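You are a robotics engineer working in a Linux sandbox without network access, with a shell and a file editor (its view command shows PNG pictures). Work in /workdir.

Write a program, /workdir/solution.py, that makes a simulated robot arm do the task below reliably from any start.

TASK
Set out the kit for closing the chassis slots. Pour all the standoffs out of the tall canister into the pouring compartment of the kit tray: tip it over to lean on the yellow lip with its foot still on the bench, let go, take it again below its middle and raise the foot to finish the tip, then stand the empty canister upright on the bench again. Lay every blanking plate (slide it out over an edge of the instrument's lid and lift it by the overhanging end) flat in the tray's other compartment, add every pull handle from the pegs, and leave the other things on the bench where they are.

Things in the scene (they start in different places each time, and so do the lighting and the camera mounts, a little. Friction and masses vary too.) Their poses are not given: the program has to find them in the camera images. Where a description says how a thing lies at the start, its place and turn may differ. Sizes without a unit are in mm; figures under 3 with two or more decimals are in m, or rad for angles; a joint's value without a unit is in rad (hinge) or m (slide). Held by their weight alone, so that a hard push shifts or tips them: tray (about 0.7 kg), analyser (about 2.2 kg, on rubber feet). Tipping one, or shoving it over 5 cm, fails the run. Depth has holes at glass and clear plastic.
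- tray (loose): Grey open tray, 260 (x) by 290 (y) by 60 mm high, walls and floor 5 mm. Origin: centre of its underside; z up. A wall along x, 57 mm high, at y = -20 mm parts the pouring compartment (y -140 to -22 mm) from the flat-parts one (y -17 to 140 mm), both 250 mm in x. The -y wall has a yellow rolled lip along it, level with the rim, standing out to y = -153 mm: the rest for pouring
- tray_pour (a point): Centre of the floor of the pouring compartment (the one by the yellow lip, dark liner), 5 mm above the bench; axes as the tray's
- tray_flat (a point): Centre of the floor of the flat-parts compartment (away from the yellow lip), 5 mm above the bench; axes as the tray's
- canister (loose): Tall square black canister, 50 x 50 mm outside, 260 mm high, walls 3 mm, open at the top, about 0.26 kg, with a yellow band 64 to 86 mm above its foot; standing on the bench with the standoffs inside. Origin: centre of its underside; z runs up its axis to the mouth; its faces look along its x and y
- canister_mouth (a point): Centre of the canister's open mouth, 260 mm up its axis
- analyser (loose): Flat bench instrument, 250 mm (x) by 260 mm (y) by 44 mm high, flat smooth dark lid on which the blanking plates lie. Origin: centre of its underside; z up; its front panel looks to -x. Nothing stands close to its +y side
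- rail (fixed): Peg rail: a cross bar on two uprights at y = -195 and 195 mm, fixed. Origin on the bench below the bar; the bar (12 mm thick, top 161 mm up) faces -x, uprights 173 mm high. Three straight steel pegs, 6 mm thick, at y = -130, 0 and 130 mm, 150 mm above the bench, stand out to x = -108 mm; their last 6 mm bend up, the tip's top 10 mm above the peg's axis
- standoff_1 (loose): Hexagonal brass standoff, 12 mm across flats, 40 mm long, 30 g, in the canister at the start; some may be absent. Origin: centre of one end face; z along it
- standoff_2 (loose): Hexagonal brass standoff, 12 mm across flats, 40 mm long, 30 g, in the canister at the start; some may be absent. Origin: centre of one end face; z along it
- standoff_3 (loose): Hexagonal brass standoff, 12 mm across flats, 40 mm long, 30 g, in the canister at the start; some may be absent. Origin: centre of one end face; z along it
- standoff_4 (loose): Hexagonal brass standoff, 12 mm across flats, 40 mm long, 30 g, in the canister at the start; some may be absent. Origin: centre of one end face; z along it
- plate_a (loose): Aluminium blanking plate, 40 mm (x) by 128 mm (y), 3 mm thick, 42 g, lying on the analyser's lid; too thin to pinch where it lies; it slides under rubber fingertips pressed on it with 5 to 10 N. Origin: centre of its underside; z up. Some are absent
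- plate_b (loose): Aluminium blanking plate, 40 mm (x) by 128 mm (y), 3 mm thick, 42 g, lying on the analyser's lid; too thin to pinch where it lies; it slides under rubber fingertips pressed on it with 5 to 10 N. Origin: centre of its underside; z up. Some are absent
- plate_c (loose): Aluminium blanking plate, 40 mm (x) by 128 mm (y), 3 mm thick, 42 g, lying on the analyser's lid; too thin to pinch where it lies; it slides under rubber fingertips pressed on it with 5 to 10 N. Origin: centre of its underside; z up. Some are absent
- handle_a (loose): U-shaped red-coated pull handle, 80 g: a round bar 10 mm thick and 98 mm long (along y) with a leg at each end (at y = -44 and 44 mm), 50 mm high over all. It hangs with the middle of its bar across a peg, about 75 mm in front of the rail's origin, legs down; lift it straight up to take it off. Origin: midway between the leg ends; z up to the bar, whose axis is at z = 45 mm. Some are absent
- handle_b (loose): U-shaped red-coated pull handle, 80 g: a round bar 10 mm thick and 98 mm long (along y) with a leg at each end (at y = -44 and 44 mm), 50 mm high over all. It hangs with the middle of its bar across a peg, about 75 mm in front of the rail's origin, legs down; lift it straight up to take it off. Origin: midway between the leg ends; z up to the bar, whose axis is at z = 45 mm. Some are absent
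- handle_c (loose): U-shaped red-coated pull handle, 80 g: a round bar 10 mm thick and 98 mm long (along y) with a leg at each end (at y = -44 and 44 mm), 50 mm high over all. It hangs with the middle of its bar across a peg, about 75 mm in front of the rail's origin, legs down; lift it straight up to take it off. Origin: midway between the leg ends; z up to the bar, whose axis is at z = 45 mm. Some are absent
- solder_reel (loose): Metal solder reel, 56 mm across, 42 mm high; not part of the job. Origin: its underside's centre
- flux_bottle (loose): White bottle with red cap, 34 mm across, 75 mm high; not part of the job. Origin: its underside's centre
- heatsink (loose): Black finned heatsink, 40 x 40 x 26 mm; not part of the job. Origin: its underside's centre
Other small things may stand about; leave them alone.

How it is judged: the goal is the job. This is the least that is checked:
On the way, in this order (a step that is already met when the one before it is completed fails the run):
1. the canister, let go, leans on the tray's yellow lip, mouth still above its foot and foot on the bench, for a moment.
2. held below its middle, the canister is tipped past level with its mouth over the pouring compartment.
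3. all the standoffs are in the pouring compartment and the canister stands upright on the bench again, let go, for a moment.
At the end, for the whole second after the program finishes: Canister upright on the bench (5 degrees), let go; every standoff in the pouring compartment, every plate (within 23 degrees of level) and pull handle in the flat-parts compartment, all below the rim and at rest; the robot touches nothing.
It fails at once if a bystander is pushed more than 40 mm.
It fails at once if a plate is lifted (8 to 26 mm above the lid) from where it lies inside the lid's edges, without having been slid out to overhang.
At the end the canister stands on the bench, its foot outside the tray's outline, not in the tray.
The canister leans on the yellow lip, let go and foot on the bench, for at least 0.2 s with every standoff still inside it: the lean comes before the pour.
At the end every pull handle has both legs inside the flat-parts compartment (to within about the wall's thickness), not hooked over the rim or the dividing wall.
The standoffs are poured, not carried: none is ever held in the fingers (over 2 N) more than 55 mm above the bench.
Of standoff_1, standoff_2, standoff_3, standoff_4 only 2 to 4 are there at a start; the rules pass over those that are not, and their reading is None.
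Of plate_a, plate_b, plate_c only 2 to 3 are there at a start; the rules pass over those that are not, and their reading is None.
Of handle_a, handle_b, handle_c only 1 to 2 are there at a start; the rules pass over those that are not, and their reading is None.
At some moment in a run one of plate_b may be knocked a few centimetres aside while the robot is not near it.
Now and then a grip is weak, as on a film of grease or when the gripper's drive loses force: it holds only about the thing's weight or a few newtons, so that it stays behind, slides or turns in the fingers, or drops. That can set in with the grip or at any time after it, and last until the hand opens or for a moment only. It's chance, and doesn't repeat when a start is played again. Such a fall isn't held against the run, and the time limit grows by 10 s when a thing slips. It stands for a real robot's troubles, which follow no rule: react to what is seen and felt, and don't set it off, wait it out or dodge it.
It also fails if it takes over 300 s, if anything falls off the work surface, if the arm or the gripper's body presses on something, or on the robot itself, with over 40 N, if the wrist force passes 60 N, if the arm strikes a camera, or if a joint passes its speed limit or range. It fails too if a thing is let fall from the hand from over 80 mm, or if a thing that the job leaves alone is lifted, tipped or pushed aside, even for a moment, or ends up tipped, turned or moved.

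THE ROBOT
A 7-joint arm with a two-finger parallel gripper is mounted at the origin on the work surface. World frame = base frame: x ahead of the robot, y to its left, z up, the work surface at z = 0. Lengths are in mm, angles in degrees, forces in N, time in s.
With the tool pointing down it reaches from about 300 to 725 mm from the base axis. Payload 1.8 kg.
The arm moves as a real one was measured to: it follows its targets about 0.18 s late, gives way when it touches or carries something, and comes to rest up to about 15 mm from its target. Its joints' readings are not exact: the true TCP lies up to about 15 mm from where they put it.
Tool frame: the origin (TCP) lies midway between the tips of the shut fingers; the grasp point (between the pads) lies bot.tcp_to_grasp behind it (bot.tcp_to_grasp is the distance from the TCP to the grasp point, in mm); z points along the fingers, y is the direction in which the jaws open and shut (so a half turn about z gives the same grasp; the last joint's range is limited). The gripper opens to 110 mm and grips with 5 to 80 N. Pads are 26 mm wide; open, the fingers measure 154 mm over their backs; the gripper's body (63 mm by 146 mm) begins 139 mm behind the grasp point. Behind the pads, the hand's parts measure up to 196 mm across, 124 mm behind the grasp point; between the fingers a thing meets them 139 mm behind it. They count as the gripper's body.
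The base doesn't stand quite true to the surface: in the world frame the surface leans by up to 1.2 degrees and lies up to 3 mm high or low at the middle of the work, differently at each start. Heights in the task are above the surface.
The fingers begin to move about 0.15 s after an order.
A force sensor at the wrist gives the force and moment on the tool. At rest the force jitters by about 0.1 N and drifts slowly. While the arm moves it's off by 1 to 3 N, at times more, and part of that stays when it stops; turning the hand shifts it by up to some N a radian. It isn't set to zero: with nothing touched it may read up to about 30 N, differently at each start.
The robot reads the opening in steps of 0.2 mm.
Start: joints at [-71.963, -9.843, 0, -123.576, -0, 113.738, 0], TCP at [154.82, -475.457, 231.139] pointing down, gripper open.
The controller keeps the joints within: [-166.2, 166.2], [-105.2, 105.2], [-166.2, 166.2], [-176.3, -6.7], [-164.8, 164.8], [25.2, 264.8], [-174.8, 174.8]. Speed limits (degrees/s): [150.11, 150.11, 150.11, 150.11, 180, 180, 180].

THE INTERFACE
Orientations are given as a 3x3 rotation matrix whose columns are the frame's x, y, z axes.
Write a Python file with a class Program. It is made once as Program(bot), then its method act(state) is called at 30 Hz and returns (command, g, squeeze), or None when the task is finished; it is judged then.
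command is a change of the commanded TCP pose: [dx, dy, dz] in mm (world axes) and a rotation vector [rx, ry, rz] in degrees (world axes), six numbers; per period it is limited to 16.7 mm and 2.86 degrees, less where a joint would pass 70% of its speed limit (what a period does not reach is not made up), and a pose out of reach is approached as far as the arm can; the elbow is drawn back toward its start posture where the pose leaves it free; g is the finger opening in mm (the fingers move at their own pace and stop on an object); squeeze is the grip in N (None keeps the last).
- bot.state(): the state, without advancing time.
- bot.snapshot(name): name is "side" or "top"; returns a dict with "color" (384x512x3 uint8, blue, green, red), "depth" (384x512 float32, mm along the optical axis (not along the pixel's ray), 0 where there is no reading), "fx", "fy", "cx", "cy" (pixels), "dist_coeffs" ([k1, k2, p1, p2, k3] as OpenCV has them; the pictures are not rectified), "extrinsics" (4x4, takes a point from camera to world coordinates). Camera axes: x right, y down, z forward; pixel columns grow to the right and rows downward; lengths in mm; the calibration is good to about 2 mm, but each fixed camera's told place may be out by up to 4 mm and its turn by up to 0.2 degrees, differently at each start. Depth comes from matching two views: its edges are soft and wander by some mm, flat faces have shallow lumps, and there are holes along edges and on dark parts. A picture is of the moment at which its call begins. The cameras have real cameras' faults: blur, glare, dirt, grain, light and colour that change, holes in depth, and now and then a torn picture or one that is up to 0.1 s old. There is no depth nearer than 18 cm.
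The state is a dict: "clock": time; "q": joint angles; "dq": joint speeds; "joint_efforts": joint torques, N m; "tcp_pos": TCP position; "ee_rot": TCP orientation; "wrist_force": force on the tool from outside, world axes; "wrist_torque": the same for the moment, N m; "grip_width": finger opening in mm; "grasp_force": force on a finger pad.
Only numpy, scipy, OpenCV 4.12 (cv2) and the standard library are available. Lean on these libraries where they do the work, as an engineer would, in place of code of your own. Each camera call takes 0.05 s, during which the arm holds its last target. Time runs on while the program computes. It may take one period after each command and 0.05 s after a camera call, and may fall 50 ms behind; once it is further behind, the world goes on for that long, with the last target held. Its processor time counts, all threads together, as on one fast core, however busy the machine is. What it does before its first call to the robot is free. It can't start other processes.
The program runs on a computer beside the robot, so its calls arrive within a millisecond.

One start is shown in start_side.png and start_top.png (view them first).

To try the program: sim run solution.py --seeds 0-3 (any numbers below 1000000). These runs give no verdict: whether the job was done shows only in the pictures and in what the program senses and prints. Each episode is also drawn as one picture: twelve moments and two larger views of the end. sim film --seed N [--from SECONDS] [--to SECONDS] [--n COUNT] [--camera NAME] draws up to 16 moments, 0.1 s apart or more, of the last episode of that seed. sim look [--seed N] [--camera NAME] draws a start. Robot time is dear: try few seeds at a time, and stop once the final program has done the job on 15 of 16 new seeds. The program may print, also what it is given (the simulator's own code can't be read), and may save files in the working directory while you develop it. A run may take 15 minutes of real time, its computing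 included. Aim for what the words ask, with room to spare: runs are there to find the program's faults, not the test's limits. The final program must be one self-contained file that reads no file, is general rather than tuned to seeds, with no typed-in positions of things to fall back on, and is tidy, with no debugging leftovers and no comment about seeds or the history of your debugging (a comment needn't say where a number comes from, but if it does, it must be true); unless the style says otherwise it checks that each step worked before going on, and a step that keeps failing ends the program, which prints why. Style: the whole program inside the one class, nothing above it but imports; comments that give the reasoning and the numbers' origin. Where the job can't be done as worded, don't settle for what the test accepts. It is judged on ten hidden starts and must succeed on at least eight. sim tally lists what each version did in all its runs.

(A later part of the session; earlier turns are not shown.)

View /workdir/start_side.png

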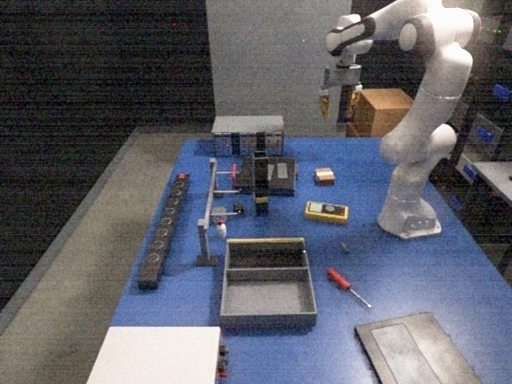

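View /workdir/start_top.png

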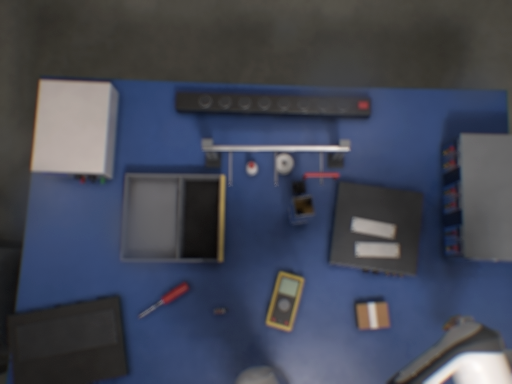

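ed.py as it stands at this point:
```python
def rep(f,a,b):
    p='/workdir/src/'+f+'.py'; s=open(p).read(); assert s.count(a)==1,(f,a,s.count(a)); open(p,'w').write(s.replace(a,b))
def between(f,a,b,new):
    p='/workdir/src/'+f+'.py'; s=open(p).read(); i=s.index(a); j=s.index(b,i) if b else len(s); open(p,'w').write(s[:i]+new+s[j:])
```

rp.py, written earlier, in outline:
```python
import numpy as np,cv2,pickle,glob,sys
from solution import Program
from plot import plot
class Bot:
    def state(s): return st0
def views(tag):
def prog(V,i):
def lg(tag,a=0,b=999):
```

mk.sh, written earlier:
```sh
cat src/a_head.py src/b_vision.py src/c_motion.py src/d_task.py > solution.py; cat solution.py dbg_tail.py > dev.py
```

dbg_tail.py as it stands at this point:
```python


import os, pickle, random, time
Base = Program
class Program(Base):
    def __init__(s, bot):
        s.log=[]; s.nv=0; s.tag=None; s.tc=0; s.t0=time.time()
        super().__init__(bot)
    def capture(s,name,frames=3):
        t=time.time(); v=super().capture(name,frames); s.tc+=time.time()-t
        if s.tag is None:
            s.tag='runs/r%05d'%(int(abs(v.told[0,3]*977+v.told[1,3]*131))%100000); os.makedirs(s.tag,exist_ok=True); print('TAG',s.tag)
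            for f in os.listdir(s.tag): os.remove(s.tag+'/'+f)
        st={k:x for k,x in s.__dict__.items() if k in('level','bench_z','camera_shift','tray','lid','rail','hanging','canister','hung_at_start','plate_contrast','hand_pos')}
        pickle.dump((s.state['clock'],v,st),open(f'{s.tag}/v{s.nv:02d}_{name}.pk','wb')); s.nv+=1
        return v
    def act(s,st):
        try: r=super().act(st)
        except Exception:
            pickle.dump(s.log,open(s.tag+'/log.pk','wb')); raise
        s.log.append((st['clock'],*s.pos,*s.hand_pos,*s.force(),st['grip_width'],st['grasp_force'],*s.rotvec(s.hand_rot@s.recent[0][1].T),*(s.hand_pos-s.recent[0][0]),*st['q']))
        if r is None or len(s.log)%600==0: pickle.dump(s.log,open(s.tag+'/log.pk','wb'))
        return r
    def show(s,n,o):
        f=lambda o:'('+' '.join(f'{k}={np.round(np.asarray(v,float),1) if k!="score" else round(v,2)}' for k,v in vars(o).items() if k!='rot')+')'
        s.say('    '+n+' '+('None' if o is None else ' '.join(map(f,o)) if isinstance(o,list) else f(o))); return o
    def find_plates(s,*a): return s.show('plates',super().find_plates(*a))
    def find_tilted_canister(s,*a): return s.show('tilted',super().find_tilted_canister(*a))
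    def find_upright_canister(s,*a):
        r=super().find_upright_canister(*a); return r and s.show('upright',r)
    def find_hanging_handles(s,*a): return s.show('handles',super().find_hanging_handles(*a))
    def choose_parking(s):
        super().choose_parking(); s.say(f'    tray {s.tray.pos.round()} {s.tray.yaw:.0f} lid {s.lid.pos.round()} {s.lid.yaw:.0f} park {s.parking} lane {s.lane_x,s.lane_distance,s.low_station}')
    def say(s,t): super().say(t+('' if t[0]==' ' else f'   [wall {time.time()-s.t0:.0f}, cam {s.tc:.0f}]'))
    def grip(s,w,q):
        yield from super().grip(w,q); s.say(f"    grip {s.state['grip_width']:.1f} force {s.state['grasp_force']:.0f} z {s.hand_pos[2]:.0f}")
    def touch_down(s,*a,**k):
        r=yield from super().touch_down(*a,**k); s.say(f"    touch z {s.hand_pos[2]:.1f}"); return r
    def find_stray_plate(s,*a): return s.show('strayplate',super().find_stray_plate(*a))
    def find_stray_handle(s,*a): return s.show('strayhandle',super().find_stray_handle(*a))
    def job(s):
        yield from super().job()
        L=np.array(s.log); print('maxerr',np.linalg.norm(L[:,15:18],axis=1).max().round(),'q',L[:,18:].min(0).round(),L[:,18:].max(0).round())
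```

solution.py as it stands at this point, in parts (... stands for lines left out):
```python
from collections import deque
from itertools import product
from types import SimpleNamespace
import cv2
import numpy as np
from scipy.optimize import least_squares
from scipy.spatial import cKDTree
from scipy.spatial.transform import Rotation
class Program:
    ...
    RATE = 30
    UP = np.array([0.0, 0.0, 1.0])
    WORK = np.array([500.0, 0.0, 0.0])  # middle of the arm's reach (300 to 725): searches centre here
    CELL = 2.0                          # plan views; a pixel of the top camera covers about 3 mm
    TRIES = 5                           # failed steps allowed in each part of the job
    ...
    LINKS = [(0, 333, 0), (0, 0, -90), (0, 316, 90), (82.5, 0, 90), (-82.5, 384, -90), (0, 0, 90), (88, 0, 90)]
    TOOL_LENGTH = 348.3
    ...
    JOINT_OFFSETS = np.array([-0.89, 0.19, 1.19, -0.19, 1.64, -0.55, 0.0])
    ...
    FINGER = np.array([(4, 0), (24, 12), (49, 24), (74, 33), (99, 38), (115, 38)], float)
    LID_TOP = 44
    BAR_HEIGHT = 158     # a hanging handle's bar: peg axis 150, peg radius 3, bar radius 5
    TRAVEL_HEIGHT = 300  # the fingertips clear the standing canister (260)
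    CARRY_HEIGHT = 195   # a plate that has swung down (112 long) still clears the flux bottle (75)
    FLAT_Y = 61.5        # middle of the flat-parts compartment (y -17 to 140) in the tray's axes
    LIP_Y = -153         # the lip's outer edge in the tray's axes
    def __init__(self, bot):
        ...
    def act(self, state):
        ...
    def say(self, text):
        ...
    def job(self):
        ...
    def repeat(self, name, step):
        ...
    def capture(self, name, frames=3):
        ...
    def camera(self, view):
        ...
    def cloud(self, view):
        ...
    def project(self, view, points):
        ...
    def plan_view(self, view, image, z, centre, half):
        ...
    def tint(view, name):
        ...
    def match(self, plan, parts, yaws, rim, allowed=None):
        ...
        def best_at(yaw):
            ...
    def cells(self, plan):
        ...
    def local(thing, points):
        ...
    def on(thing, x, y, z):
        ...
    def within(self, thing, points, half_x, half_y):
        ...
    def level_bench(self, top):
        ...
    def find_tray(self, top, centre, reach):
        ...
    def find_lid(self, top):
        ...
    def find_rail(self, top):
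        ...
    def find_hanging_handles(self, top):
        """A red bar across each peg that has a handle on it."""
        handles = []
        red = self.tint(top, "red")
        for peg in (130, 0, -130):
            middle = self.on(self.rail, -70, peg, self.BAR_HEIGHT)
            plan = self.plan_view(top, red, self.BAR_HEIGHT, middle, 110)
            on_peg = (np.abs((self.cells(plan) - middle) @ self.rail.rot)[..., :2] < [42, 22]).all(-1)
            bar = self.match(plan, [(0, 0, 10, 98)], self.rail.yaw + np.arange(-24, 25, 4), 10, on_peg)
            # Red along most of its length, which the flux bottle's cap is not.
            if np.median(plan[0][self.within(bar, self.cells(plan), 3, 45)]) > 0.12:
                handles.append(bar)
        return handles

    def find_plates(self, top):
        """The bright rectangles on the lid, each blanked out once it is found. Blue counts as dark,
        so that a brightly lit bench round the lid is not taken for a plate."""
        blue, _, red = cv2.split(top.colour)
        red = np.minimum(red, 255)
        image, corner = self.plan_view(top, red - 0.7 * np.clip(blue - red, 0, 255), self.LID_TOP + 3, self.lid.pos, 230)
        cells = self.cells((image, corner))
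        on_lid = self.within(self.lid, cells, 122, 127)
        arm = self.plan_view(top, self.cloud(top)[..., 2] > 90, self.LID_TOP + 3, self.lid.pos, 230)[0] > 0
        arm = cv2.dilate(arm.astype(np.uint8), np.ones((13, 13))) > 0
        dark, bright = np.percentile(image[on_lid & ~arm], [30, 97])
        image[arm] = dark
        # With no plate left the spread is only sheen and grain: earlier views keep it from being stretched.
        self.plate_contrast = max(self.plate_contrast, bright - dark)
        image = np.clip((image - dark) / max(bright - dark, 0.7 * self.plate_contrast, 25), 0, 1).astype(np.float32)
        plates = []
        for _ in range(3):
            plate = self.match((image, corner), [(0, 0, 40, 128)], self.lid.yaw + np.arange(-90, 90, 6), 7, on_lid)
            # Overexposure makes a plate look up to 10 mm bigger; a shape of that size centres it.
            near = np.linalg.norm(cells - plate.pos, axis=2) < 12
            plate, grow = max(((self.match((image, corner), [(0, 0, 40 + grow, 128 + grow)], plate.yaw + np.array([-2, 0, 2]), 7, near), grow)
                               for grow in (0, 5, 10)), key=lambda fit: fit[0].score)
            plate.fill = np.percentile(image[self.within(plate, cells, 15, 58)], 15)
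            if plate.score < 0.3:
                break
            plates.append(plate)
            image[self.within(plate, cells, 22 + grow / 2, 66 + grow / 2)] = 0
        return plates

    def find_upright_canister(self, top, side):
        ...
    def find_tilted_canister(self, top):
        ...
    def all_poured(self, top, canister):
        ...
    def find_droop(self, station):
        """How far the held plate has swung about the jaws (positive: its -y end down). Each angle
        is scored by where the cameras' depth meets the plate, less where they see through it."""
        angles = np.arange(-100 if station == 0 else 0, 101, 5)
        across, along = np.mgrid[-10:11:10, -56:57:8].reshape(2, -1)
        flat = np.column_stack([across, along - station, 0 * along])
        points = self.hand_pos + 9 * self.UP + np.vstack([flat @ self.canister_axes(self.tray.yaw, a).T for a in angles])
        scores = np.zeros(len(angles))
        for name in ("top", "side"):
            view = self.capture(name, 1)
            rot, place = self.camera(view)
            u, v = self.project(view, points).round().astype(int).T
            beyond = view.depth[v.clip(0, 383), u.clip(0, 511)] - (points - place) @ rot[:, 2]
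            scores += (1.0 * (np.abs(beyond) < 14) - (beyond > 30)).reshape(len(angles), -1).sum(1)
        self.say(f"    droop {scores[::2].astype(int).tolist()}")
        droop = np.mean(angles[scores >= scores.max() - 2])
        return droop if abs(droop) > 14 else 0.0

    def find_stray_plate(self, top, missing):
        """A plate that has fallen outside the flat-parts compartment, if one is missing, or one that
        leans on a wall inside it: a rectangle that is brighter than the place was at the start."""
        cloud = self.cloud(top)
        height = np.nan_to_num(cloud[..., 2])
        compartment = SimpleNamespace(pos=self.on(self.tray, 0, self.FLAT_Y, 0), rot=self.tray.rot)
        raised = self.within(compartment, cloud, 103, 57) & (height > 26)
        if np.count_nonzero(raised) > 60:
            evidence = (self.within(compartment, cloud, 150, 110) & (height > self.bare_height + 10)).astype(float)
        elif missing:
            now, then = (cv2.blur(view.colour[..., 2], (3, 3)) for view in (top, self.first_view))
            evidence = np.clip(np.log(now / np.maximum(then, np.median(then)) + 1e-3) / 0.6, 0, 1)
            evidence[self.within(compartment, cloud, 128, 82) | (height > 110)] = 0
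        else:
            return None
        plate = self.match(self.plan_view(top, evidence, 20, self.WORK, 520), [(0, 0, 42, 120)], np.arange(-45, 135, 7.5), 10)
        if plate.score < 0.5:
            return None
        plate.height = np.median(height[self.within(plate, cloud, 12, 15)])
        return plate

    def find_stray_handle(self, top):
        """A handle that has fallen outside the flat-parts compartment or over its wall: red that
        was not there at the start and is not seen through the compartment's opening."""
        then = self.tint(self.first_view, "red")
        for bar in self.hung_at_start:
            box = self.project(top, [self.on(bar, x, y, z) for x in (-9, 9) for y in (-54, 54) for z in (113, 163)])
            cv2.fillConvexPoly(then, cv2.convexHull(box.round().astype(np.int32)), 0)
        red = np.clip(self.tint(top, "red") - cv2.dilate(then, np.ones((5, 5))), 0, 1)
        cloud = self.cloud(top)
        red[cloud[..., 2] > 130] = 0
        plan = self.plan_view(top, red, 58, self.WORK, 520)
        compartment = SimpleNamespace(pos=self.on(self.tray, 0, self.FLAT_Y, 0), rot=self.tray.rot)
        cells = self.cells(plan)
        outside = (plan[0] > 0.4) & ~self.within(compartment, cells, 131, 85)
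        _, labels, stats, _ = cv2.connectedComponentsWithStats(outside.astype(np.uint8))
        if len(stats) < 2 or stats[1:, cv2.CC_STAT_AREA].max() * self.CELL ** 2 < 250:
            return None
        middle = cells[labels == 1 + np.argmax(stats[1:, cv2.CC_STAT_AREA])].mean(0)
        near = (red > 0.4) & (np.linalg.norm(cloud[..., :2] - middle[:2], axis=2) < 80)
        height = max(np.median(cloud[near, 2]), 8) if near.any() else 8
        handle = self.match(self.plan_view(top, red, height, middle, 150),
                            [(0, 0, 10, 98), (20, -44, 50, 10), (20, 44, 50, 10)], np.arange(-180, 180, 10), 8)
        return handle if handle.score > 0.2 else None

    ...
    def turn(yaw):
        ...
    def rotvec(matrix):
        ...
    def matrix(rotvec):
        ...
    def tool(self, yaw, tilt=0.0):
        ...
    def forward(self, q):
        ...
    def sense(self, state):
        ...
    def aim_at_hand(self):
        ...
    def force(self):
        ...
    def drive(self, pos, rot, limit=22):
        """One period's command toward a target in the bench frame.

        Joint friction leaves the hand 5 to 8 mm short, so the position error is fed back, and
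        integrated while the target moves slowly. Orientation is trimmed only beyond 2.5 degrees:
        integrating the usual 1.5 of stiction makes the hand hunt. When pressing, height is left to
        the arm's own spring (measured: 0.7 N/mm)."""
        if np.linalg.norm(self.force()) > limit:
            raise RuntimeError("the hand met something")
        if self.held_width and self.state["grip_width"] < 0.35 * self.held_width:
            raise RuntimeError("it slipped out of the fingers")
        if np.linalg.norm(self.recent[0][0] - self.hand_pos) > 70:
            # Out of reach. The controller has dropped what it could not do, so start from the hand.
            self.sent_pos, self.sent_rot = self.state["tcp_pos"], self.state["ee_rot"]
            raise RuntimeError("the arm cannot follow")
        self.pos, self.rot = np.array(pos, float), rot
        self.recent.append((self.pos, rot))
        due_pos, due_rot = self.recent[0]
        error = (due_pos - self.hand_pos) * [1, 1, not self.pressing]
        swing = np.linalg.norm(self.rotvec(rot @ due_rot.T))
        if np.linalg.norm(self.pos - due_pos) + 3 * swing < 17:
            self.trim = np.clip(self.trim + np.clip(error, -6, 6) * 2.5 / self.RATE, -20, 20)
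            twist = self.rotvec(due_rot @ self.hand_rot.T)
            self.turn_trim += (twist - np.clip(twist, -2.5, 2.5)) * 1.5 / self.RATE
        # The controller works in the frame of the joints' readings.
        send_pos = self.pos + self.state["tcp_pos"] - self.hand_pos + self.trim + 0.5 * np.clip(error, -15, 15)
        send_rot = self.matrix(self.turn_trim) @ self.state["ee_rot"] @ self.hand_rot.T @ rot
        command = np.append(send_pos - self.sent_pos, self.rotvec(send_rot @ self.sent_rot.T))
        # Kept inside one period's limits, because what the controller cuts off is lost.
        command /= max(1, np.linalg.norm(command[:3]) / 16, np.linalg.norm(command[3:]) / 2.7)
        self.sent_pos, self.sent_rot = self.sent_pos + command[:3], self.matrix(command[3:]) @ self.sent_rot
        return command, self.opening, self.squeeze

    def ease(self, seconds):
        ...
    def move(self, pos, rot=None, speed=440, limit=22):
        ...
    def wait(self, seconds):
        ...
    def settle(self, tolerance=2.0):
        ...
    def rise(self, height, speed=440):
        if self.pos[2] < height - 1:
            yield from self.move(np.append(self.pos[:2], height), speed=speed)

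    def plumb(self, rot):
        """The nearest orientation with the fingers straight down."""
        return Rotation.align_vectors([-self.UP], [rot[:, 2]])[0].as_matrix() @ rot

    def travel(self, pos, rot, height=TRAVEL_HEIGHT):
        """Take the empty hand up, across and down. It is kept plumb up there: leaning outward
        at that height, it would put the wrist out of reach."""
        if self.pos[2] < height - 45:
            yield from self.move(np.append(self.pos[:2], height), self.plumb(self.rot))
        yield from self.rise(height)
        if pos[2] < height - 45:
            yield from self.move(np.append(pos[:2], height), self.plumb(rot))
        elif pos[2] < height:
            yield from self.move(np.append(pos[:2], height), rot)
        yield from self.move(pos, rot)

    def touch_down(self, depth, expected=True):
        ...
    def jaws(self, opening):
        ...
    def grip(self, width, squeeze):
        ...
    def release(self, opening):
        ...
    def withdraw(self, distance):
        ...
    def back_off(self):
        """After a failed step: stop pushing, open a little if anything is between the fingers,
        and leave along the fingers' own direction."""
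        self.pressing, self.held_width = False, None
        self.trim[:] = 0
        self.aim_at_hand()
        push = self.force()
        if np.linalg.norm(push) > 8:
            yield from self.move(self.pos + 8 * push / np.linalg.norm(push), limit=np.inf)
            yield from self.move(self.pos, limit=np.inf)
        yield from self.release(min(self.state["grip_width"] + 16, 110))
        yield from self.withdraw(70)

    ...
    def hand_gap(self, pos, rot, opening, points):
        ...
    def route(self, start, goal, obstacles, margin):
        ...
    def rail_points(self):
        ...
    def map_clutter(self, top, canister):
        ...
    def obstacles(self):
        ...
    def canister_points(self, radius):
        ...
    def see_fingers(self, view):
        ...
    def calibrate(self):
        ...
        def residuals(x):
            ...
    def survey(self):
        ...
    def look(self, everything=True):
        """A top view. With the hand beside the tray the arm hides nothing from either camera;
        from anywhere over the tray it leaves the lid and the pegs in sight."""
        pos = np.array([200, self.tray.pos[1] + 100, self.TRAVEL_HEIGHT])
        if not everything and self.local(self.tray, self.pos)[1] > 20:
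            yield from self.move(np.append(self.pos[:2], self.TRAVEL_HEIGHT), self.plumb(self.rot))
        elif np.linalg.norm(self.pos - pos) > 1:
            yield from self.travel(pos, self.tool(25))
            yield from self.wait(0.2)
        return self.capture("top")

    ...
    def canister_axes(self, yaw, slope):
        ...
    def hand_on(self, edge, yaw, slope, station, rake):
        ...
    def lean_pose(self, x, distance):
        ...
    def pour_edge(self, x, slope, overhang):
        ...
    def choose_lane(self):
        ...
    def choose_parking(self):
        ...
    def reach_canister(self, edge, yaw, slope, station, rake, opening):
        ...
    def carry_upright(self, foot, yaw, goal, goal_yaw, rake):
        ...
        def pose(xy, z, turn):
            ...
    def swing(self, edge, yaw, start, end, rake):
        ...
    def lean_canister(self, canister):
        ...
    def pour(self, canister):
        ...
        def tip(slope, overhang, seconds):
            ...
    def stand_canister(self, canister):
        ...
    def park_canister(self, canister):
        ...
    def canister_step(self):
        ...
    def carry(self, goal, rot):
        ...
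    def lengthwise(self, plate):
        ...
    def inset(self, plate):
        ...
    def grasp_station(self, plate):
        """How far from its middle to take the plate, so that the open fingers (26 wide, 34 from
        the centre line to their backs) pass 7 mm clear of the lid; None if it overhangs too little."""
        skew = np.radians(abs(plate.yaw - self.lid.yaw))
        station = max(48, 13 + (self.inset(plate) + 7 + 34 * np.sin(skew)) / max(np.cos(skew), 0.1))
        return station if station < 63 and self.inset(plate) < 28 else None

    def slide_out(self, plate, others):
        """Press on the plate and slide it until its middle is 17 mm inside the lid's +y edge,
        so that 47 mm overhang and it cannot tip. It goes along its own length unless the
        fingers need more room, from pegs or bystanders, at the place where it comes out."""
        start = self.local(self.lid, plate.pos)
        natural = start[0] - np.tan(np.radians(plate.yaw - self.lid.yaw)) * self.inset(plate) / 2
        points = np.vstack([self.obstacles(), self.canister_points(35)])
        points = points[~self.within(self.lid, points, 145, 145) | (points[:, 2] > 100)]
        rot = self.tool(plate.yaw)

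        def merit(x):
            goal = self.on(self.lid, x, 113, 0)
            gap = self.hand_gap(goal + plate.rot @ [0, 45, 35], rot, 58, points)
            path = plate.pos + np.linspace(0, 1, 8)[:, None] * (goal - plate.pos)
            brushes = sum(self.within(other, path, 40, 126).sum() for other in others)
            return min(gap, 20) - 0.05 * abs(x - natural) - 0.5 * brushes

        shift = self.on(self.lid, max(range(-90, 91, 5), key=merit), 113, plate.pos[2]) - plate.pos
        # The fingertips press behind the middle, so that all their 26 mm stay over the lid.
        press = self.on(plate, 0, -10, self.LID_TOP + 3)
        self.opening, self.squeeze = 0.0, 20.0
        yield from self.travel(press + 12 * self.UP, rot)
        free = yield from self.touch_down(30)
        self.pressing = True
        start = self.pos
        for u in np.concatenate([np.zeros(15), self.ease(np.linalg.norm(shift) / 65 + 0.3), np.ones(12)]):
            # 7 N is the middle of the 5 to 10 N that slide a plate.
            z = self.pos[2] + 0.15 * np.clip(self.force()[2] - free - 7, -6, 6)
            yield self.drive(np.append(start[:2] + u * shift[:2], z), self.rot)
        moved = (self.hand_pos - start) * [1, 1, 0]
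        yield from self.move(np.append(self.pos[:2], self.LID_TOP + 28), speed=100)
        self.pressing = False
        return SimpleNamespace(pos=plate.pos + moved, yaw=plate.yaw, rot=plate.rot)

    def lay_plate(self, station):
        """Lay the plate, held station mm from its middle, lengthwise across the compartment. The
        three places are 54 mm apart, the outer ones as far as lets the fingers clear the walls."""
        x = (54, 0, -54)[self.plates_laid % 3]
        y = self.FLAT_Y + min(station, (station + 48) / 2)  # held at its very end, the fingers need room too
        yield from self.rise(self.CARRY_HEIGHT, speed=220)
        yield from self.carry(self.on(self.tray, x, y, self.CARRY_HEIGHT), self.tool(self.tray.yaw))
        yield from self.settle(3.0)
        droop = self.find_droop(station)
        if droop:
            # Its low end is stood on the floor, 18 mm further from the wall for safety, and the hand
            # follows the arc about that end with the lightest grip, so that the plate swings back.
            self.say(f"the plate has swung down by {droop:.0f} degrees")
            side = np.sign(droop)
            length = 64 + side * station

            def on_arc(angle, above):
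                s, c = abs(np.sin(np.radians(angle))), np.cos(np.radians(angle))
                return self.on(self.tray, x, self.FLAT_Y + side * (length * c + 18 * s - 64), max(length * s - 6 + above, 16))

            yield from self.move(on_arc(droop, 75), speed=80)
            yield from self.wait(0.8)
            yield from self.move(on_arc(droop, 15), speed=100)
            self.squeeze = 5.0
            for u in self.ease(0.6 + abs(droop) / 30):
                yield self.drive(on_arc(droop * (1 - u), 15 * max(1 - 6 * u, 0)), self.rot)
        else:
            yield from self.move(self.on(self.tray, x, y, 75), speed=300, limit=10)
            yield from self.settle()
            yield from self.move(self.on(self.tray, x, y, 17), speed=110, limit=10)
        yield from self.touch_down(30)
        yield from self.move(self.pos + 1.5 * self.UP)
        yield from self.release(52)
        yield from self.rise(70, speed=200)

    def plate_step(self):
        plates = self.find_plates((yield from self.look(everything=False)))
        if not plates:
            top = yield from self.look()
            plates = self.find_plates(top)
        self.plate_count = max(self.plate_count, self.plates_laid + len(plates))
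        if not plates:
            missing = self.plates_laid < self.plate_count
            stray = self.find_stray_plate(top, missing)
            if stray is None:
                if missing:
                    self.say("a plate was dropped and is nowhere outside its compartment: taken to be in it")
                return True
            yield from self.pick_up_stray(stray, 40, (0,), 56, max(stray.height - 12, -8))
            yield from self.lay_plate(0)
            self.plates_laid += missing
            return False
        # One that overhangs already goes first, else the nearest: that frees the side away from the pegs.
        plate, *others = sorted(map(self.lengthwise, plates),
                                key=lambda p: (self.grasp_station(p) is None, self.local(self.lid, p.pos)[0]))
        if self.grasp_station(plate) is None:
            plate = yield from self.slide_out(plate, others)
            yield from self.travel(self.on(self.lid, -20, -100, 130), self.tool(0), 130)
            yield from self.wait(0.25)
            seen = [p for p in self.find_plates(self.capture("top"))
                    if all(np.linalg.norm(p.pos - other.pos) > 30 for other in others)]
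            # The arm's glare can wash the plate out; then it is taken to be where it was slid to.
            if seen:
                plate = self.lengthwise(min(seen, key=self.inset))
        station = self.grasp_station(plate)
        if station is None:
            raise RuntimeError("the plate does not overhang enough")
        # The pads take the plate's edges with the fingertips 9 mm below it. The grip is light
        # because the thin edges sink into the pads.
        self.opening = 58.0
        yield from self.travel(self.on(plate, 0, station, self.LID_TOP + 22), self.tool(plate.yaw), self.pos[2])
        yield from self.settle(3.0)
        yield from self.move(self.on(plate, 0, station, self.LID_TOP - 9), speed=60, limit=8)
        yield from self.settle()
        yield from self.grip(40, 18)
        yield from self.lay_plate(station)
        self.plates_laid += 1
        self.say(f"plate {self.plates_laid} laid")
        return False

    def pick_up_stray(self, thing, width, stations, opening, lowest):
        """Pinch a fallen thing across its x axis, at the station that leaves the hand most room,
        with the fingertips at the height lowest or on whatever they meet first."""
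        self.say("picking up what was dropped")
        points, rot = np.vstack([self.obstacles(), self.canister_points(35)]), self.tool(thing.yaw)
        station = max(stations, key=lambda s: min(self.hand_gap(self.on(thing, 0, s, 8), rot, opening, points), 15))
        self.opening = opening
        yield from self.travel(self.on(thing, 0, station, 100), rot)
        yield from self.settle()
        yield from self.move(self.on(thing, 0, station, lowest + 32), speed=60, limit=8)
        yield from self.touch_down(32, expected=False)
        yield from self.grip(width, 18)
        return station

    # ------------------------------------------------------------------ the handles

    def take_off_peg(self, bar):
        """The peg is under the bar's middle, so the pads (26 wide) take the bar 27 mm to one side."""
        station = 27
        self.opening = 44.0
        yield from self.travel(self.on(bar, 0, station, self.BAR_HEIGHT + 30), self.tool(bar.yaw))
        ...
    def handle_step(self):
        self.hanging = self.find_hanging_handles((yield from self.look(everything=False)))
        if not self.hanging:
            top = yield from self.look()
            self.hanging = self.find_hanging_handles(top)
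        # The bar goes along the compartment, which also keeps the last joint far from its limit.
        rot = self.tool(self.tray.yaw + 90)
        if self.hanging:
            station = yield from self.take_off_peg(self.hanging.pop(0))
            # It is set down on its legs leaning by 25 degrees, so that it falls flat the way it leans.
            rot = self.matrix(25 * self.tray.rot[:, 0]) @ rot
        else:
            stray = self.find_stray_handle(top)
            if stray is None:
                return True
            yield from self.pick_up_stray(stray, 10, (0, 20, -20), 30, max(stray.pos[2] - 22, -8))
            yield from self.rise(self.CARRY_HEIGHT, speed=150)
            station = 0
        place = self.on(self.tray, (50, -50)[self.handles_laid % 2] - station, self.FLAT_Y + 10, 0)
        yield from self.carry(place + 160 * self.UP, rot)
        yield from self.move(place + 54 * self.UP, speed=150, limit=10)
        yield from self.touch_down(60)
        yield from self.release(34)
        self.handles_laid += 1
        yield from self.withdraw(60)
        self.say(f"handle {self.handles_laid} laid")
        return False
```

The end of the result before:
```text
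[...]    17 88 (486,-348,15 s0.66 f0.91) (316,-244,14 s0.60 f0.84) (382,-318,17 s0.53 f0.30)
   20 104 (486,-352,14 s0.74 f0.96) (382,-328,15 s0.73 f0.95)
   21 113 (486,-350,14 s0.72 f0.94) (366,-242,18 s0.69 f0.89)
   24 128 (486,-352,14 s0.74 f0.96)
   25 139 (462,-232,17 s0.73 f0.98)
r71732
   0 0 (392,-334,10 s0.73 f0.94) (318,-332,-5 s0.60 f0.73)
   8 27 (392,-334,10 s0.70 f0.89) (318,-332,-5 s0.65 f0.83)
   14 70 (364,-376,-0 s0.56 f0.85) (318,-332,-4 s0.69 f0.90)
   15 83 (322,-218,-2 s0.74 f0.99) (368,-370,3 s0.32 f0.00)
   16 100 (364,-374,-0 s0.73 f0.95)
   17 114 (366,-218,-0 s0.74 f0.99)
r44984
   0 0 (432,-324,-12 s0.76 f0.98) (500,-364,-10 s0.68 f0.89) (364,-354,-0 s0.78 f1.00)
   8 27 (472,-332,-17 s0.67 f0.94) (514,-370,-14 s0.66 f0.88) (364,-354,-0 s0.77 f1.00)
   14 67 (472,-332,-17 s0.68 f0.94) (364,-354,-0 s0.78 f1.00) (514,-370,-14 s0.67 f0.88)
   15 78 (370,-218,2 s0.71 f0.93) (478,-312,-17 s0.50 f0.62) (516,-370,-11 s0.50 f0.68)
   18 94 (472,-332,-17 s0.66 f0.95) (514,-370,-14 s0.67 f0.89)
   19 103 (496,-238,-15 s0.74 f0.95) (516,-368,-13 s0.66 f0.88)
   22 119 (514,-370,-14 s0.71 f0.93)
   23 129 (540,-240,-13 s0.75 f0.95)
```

```bash
cd /workdir; python3 - <<'E'
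from ed import *
between('b_vision',"            plate, grow = max(","            image[self.within(plate, cells, 22",'''            fits = {grow: self.match((image, corner), [(0, 0, 40 + grow, 128 + grow)], plate.yaw + np.array([-2, 0, 2]), 7, near)
                    for grow in (0, 5, 10)}
            grow = max(fits, key=lambda g: fits[g].score)
            plate = fits[grow]
            # In recorded views plates scored 0.47 to 0.85, and patches of glare up to 0.42.
            if plate.score < 0.44:
                break
            plates.append(plate)
''')
rep('b_vision',"        image[arm] = dark\n","        image[arm | ~self.within(self.lid, cells, 140, 230)] = dark\n")
rep('b_vision',"0.7 * self.plate_contrast","0.6 * self.plate_contrast")
rep('b_vision',"        return plates\n","        # One whose middle is beyond the edge has toppled off; it is dealt with as a dropped one.\n        return [plate for plate in plates if self.inset(plate) > 2]\n")
rep('b_vision',"            if np.median(plan[0][self.within(bar, self.cells(plan), 3, 45)]) > 0.12:","            if bar.score > 0.15 and np.median(plan[0][self.within(bar, self.cells(plan), 3, 45)]) > 0.12:")
rep('b_vision',"np.arange(-100 if station == 0 else 0, 101, 5)","np.arange(-60, 101, 5)")
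rep('b_vision',"        plate.height = np.median(height[self.within(plate, cloud, 12, 15)])\n        return plate\n",
'''        along = self.local(plate, cloud)[..., 1]
        plate.heights = {s: np.median(height[self.within(plate, cloud, 12, 64) & (np.abs(along - s) < 12)]) for s in (0, 30, -30)}
        return plate
''')
rep('b_vision',"        return handle if handle.score > 0.2 else None\n","        handle.heights = dict.fromkeys((0, 20, -20), height - 8)\n        return handle if handle.score > 0.2 else None\n")
between('d_task',"    def pick_up_stray","    # ------------------------------------------------------------------ the handles",'''    def pick_up_stray(self, thing, width):
        """Pinch a fallen thing across its x axis. Of the stations along it whose heights are known,
        the one is taken that leaves the hand most room. The fingertips go 12 mm below that
        height, or as far as the bench lets them."""
        self.say("picking up what was dropped")
        points, rot = np.vstack([self.obstacles(), self.canister_points(35)]), self.tool(thing.yaw)
        self.opening = width + 18.0
        station = max(thing.heights, key=lambda s: min(12, self.hand_gap(self.on(thing, 0, s, 8), rot, self.opening, points)))
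        yield from self.travel(self.on(thing, 0, station, 100), rot)
        yield from self.settle()
        yield from self.move(self.on(thing, 0, station, max(thing.heights[station], 4) + 20), speed=60, limit=8)
        yield from self.touch_down(32, expected=False)
        yield from self.grip(width, 18)
        return station

''')
rep('d_task','''            yield from self.pick_up_stray(stray, 40, (0,), 56, max(stray.height - 12, -8))
            yield from self.lay_plate(0)
''','''            yield from self.lay_plate((yield from self.pick_up_stray(stray, 40)))
''')
rep('d_task','''            yield from self.pick_up_stray(stray, 10, (0, 20, -20), 30, max(stray.pos[2] - 22, -8))
            yield from self.rise(self.CARRY_HEIGHT, speed=150)
            station = 0
''','''            station = yield from self.pick_up_stray(stray, 10)
            yield from self.rise(self.CARRY_HEIGHT, speed=150)
            station *= np.sign(self.rot[:, 0] @ stray.rot[:, 1]) * np.sign(rot[:, 0] @ self.turn(self.tray.yaw + 90)[:, 1])
''')
rep('d_task',"            station *= np.sign(self.rot[:, 0] @ stray.rot[:, 1]) * np.sign(rot[:, 0] @ self.turn(self.tray.yaw + 90)[:, 1])\n","            station *= -np.sign(self.rot[:, 0] @ stray.rot[:, 1])  # the hand may have taken it half a turn round\n")
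rep('d_task',"x = (54, 0, -54)[self.plates_laid % 3]","x = (-2, -54, 50)[self.plates_laid % 3]")
rep('d_task',"three places are 54 mm apart, the outer ones as far as lets the fingers clear the walls.","three places are 52 mm apart, and the open fingers clear the walls at the outer ones.")
rep('d_task','''        """Press on the plate and slide it until its middle is 17 mm inside the lid's +y edge,
        so that 47 mm overhang and it cannot tip. It goes along its own length unless the
        fingers need more room, from pegs or bystanders, at the place where it comes out."""
''','''        """Press on the plate and slide it until its middle is 23 mm inside the lid's +y edge: 41 mm
        overhang and it is safe from toppling. A skewed one must go a little further for both fingers
        to clear the lid. The place along the edge is chosen for room from pegs and bystanders."""
        edge_y = 130 - np.clip(40 - 0.85 * abs(plate.yaw - self.lid.yaw), 15, 23)
''')
rep('d_task',"self.on(self.lid, x, 113, 0)","self.on(self.lid, x, edge_y, 0)")
rep('d_task',"key=merit), 113,","key=merit), edge_y,")
rep('d_task',"press = self.on(plate, 0, -10,","press = self.on(plate, 0, -6,")
rep('d_task',"        start = self.pos\n        for u in np.conc","        start, trim = self.pos, self.trim\n        for u in np.conc")
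rep('d_task',"        yield from self.move(np.append(self.pos[:2], self.LID_TOP + 28), speed=100)\n","        # The trim has wound up against the friction; left so, it would flick the plate on as the hand lifts.\n        self.trim = trim\n        yield from self.wait(0.15)\n        yield from self.move(np.append(self.pos[:2], self.LID_TOP + 28), speed=100)\n")
rep('d_task',"self.inset(plate) < 28 else None","self.inset(plate) < 32 else None")
rep('d_task',"                    if all(np.linalg.norm(p.pos - other.pos) > 30 for other in others)]","                    if all(np.linalg.norm(p.pos - other.pos) > 30 for other in others)]")
rep('d_task',"        self.plate_count = max(self.plate_count, self.plates_laid + len(plates))\n","        self.plate_count = max(self.plate_count, self.plates_laid + len(plates))\n")
# reach
between('c_motion',"    def travel(","    def touch_down",'''    def above(self, pos, height):
        """The point at that height over pos, drawn in to 660 mm from the base, beyond which the
        elbow is nearly straight at the travelling height."""
        return np.append(pos[:2] * min(1, 660 / np.linalg.norm(pos[:2])), height)

    def travel(self, pos, rot, height=TRAVEL_HEIGHT):
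        """Take the empty hand up, across and down. It is kept plumb up there, because leaning
        outward at that height would put the wrist out of reach."""
        if self.pos[2] < height - 45:
            yield from self.move(self.above(self.pos, height), self.plumb(self.rot))
        yield from self.rise(height)
        if pos[2] < height:
            yield from self.move(self.above(pos, height), self.plumb(rot) if pos[2] < height - 45 else rot)
        yield from self.move(pos, rot)

''')
rep('c_motion',"self.move(np.append(self.pos[:2], self.TRAVEL_HEIGHT), self.plumb","self.move(self.above(self.pos, self.TRAVEL_HEIGHT), self.plumb")
rep('c_motion','''            # Out of reach. The controller has dropped what it could not do, so start from the hand.
            self.sent_pos, self.sent_rot = self.state["tcp_pos"], self.state["ee_rot"]
''','')
rep('c_motion','''        self.trim[:] = 0
        self.aim_at_hand()
''','''        if np.linalg.norm(self.recent[0][0] - self.hand_pos) > 70:
            # The controller has dropped what was out of reach: let the arm stop and count from there.
            for _ in range(self.RATE):
                yield np.zeros(6), self.opening, self.squeeze
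            self.sent_pos, self.sent_rot = self.state["tcp_pos"], self.state["ee_rot"]
        self.trim = np.zeros(3)
        self.aim_at_hand()
''')
# strip development output
import re
for f in ('b_vision','d_task'):
    s=open(f'src/{f}.py').read()
    s=re.sub(r' *self\.say\(f"    .*\n','',s); s=re.sub(r' *self\.minw = .*\n','',s); open(f'src/{f}.py','w').write(s)
E
python3 - <<'E'
s=open('/workdir/dbg_tail.py').read()
s=s.replace("if k!='rot')","if k not in('rot','heights'))")
s+='''    def find_droop(s,*a):
        r=super().find_droop(*a); s.say(f'    droop {r}'); return r
    def grasp_station(s,p):
        r=super().grasp_station(p)
        if r: s.say(f'    inset {s.inset(p):.0f} station {r:.0f}')
        return r
'''
open('/workdir/dbg_tail.py','w').write(s)
E
sh mk.sh; python3 -c "
from rp import *
V=views('r46324'); p=prog(V,20); p.plate_contrast=0
for i in(0,7,8,10,12,16,20,22,23,24,25): print(i,[(x.pos[:2].round().tolist(),round(x.score,2)) for x in p.find_plates(V[i][1])])
print(p.find_stray_plate(V[24][1],True))
V=views('r77343'); p=prog(V,20);print(p.find_stray_plate(V[20][1],True),p.find_stray_handle(V[28][1]))
"; time sim run dev.py --seeds 100-103 > o.txt; grep -vE "  (plates|handles) |touch z|tilted None|  grip" o.txt| cut -c1-150
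```

```text
0 [([442.0, -340.0], 0.78), ([388.0, -298.0], 0.7), ([318.0, -294.0], 0.7)]
7 [([444.0, -340.0], 0.83), ([372.0, -260.0], 0.66), ([318.0, -294.0], 0.56)]
8 [([442.0, -340.0], 0.72), ([374.0, -262.0], 0.48)]
10 [([442.0, -340.0], 0.85), ([374.0, -260.0], 0.58), ([322.0, -254.0], 0.46)]
12 [([444.0, -340.0], 0.77), ([374.0, -262.0], 0.56), ([324.0, -234.0], 0.54)]
16 [([442.0, -340.0], 0.83), ([372.0, -260.0], 0.74)]
20 [([442.0, -340.0], 0.86)]
22 []
23 []
24 [([282.0, -250.0], 0.47), ([328.0, -252.0], 0.46)]
25 [([284.0, -250.0], 0.46), ([330.0, -252.0], 0.48)]
namespace(pos=array([ 470., -188.,   20.]), yaw=np.float64(-34.5), rot=array([[ 0.82412619,  0.56640624,  0.        ],
       [-0.56640624,  0.82412619,  0.        ],
       [ 0.        ,  0.        ,  1.        ]]), score=0.6344423890113831, heights={0: np.float64(41.15307253416972), 30: np.float64(27.684463842749665), -30: np.float64(57.35598509751151)})
namespace(pos=array([424.,  26.,  20.]), yaw=np.float64(-9.0), rot=array([[ 0.98768834,  0.15643447,  0.        ],
       [-0.15643447,  0.98768834,  0.        ],
       [ 0.        ,  0.        ,  1.        ]]), score=0.6159737706184387, heights={0: np.float64(2.432302067873934), 30: np.float64(1.8335181814730959), -30: np.float64(4.266113603754775)}) namespace(pos=array([410.05774278,  29.72178478,   8.        ]), yaw=np.float64(0.0), rot=array([[ 1., -0.,  0.],
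       [ 0.,  1.,  0.],
       [ 0.,  0.,  1.]]), score=0.6362965703010559, heights={0: 0, 20: 0, -20: 0})
seed 100: ran (189.76 s, 4.81 s of it while the program computed)
  peaks (forces smoothed over 0.04 s; joint_speed as a share of its limit): {'wrist_N': 11.96, 'joint_speed': 0.53}
  printed:
    TAG runs/r76157
       7.4 s  hand-eye fit from 4 views; top camera moved [-1.1  0.6  1.6]   [wall 26, cam 17]
       7.4 s      upright (pos=[576.6  49.1   0. ] yaw=36.8 slope=90.0)
       7.4 s  pouring at 0 mm along the lip with 71 mm of room   [wall 29, cam 17]
       7.4 s      tray [491. 332.   0.] -8 lid [ 472. -318.   44.] 1 park [310.  40.   0.] lane (0, 165, 75)
       7.4 s  found 2 plates and 2 handles   [wall 29, cam 17]
      12.7 s  canister at 90 degrees, not poured   [wall 35, cam 17]
      25.6 s  canister: nothing was felt where there should be a surface; trying again   [wall 63, cam 17]
      29.6 s      tilted (edge=[468.8 127.3   0. ] yaw=166.1 slope=0.5 on_lip=0.0)
      29.6 s  canister at 1 degrees, not poured   [wall 78, cam 20]
      43.6 s      upright (pos=[476.9 174.1   0. ] yaw=-15.6 slope=90.0)
      43.6 s  canister at 90 degrees, not poured   [wall 133, cam 28]
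      61.3 s      tilted (edge=[458.4  31.1   0. ] yaw=-8.4 slope=20.2 on_lip=1.0)
      61.3 s  canister at 20 degrees, not poured   [wall 222, cam 31]
      83.0 s      tilted (edge=[443.8  17.1   0. ] yaw=-9.7 slope=18.4 on_lip=1.0)
      83.0 s  canister at 18 degrees, poured   [wall 333, cam 35]
     103.3 s      upright (pos=[308.9  44.9   0. ] yaw=-6.4 slope=90.0)
     103.3 s  canister at 90 degrees, poured   [wall 438, cam 43]
     115.1 s      inset 22 station 48
     123.9 s      droop 0.0
     128.9 s  plate 1 laid   [wall 526, cam 51]
     139.8 s      inset 25 station 51
     148.7 s      droop 0.0
     153.9 s  plate 2 laid   [wall 602, cam 63]
     156.4 s      strayplate None
     170.5 s  handle 1 laid   [wall 681, cam 73]
     185.4 s  handle 2 laid   [wall 752, cam 75]
     188.1 s      strayhandle None
     188.1 s  finished   [wall 772, cam 83]
    maxerr 28.0 q [ -72.  -52.  -36. -158.  -41.   66.  -57.] [ 57.  38.  41. -73.  48. 160. 147.]
seed 101: ran (181.8 s, 4.73 s of it while the program computed)
  peaks (forces smoothed over 0.04 s; joint_speed as a share of its limit): {'wrist_N': 7.94, 'joint_speed': 0.51}
  printed:
    TAG runs/r41424
       7.4 s  hand-eye fit from 3 views; top camera moved [-3.2 -0.2  2.1]   [wall 26, cam 18]
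       7.4 s      upright (pos=[469.1 -26.2   0. ] yaw=-22.4 slope=90.0)
       7.4 s  pouring at -70 mm along the lip with 10 mm of room   [wall 29, cam 18]
       7.4 s      tray [531. 312.   0.] 2 lid [ 498. -328.   44.] 5 park [310.  20.   0.] lane (-70, 150, 95)
       7.4 s  found 3 plates and 2 handles   [wall 29, cam 18]
      12.7 s  canister at 90 degrees, not poured   [wall 35, cam 18]
      29.0 s      tilted (edge=[483.7   5.8   0. ] yaw=5.3 slope=21.5 on_lip=1.0)
      29.0 s  canister at 21 degrees, not poured   [wall 67, cam 20]
      49.8 s      tilted (edge=[473.8  -7.    0. ] yaw=3.3 slope=19.4 on_lip=1.0)
      49.8 s  canister at 19 degrees, poured   [wall 132, cam 24]
      69.3 s      upright (pos=[315.    2.2   0. ] yaw=5.9 slope=90.0)
      69.3 s  canister at 90 degrees, poured   [wall 251, cam 31]
      80.4 s      inset 21 station 48
      89.9 s      droop 0.0
      94.9 s  plate 1 laid   [wall 344, cam 41]
     105.8 s      inset 23 station 49
     115.1 s      droop 0.0
     120.4 s  plate 2 laid   [wall 439, cam 51]
     131.8 s      inset 23 station 48
     141.0 s      droop 0.0
     145.9 s  plate 3 laid   [wall 516, cam 59]
     148.6 s      strayplate None
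     162.1 s  handle 1 laid   [wall 564, cam 67]
     177.3 s  handle 2 laid   [wall 612, cam 69]
     180.1 s      strayhandle None
     180.1 s  finished   [wall 624, cam 75]
    maxerr 31.0 q [ -72.  -53.  -36. -155.  -41.   66.   -3.] [ 55.  42.  41. -73.  39. 154. 146.]
seed 102: ran (186.41 s, 4.71 s of it while the program computed)
  peaks (forces smoothed over 0.04 s; joint_speed as a share of its limit): {'wrist_N': 14.0, 'joint_speed': 0.51}
  printed:
    TAG runs/r71338
       7.4 s  hand-eye fit from 4 views; top camera moved [-6.5 -1.4  1.6]   [wall 26, cam 18]
       7.4 s      upright (pos=[546.7  43.7   0. ] yaw=9.3 slope=90.0)
       7.4 s  pouring at -50 mm along the lip with 34 mm of room   [wall 30, cam 18]
       7.4 s      tray [529. 306.   0.] 8 lid [ 438. -352.   44.] 0 park [310.  20.   0.] lane (-50, 165, 95)
       7.4 s  found 3 plates and 2 handles   [wall 30, cam 18]
      13.1 s  canister at 90 degrees, not poured   [wall 37, cam 18]
      30.4 s      tilted (edge=[524.  -19.8   0. ] yaw=9.0 slope=19.6 on_lip=1.0)
      30.4 s  canister at 20 degrees, not poured   [wall 70, cam 20]
      51.5 s      tilted (edge=[522.5 -22.9   0. ] yaw=8.0 slope=18.8 on_lip=1.0)
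      51.5 s  canister at 19 degrees, poured   [wall 137, cam 24]
      63.2 s  the grip feels weak (10 of 20 N); taking it again   [wall 188, cam 24]
      74.1 s      upright (pos=[307.6   1.5   0. ] yaw=12.2 slope=90.0)
      74.1 s  canister at 90 degrees, poured   [wall 244, cam 31]
      84.8 s      inset 22 station 48
      94.9 s      droop 0.0
      99.2 s  plate 1 laid   [wall 334, cam 42]
     110.5 s      inset 24 station 51
     119.5 s      droop 0.0
     124.9 s  plate 2 laid   [wall 423, cam 51]
     136.2 s      inset 26 station 51
     145.0 s      droop 0.0
     150.1 s  plate 3 laid   [wall 497, cam 60]
     152.8 s      strayplate None
     166.8 s  handle 1 laid   [wall 549, cam 71]
     181.8 s  handle 2 laid   [wall 598, cam 73]
     184.7 s      strayhandle None
     184.7 s  finished   [wall 610, cam 79]
    maxerr 31.0 q [ -72.  -50.  -35. -150.  -43.   66.  -10.] [ 53.  39.  41. -73.  40. 148. 140.]
seed 103: ran (226.68 s, 4.82 s of it while the program computed)
  peaks (forces smoothed over 0.04 s; joint_speed as a share of its limit): {'wrist_N': 15.39, 'joint_speed': 0.53}
  printed:
    TAG runs/r41192
       7.4 s  hand-eye fit from 4 views; top camera moved [-2.6 -7.   2.4]   [wall 26, cam 18]
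       7.4 s      upright (pos=[561.  -48.1   0. ] yaw=24.6 slope=90.0)
       7.4 s  pouring at 0 mm along the lip with 38 mm of room   [wall 30, cam 18]
       7.4 s      tray [446. 332.   0.] 6 lid [ 414. -356.   44.] -7 park [310.  80.   0.] lane (0, 165, 75)
       7.4 s  found 2 plates and 2 handles   [wall 30, cam 18]
      12.9 s  canister at 90 degrees, not poured   [wall 36, cam 18]
      30.7 s      tilted (edge=[488.4  27.8   0. ] yaw=7.2 slope=21.2 on_lip=1.0)
      30.7 s  canister at 21 degrees, not poured   [wall 72, cam 21]
      51.6 s      tilted (edge=[489.5   9.2   0. ] yaw=8.2 slope=18.8 on_lip=1.0)
      51.6 s  canister at 19 degrees, poured   [wall 134, cam 24]
      72.5 s      upright (pos=[317.5  54.    0. ] yaw=9.7 slope=90.0)
      72.5 s  canister at 90 degrees, poured   [wall 218, cam 32]
      83.8 s      inset 21 station 48
      93.3 s      droop 0.0
      98.6 s  plate 1 laid   [wall 311, cam 41]
     109.6 s      inset 23 station 53
     119.1 s      droop 0.0
     124.5 s  plate 2 laid   [wall 398, cam 51]
     126.9 s      strayplate None
     140.4 s  handle 1 laid   [wall 465, cam 63]
     155.9 s  handle 2 laid   [wall 510, cam 65]
     158.8 s      strayhandle (pos=[497.3 364.4   8.4] yaw=96.0 score=0.4)
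     158.8 s  picking up what was dropped   [wall 525, cam 72]
     174.0 s  handle 3 laid   [wall 563, cam 72]
     176.8 s      strayhandle (pos=[387.5 383.    8.2] yaw=84.0 score=0.39)
     176.8 s  picking up what was dropped   [wall 575, cam 77]
     191.0 s  handle 4 laid   [wall 620, cam 77]
     193.7 s      strayhandle (pos=[335.  438.4   8.4] yaw=0.0 score=0.41)
     193.7 s  picking up what was dropped   [wall 634, cam 83]
     197.3 s  handles: the hand met something; trying again   [wall 645, cam 83]
     200.8 s      strayhandle (pos=[335.5 438.1   8. ] yaw=0.0 score=0.4)
     200.8 s  picking up what was dropped   [wall 662, cam 88]
     204.2 s  handles: the hand met something; trying again   [wall 673, cam 88]
     207.7 s      strayhandle (pos=[335.5 437.9   9.3] yaw=0.0 score=0.4)
     207.7 s  picking up what was dropped   [wall 693, cam 95]
     211.3 s  handles: the hand met something; trying again   [wall 705, cam 95]
     214.8 s      strayhandle (pos=[335.9 438.    8.5] yaw=0.0 score=0.39)
     214.8 s  picking up what was dropped   [wall 723, cam 101]
     218.3 s  handles: the hand met something; trying again   [wall 734, cam 101]
     221.8 s      strayhandle (pos=[335.3 438.    9.9] yaw=0.0 score=0.4)
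     221.8 s  picking up what was dropped   [wall 752, cam 107]
     225.2 s  giving up: handles: the hand met something   [wall 763, cam 107]
    maxerr 29.0 q [ -72.  -53.  -38. -155.  -41.   66.  -10.] [ 61.  26.  41. -73.  49. 156. 145.]
seed 100 drawn, picture: /workdir/pics/film_41_100.png
seed 101 drawn, picture: /workdir/pics/film_41_101.png
seed 102 drawn, picture: /workdir/pics/film_41_102.png
seed 103 drawn, picture: /workdir/pics/film_41_103.png
4 run

real	13m9.824s
user	0m0.032s
sys	0m0.014s
```

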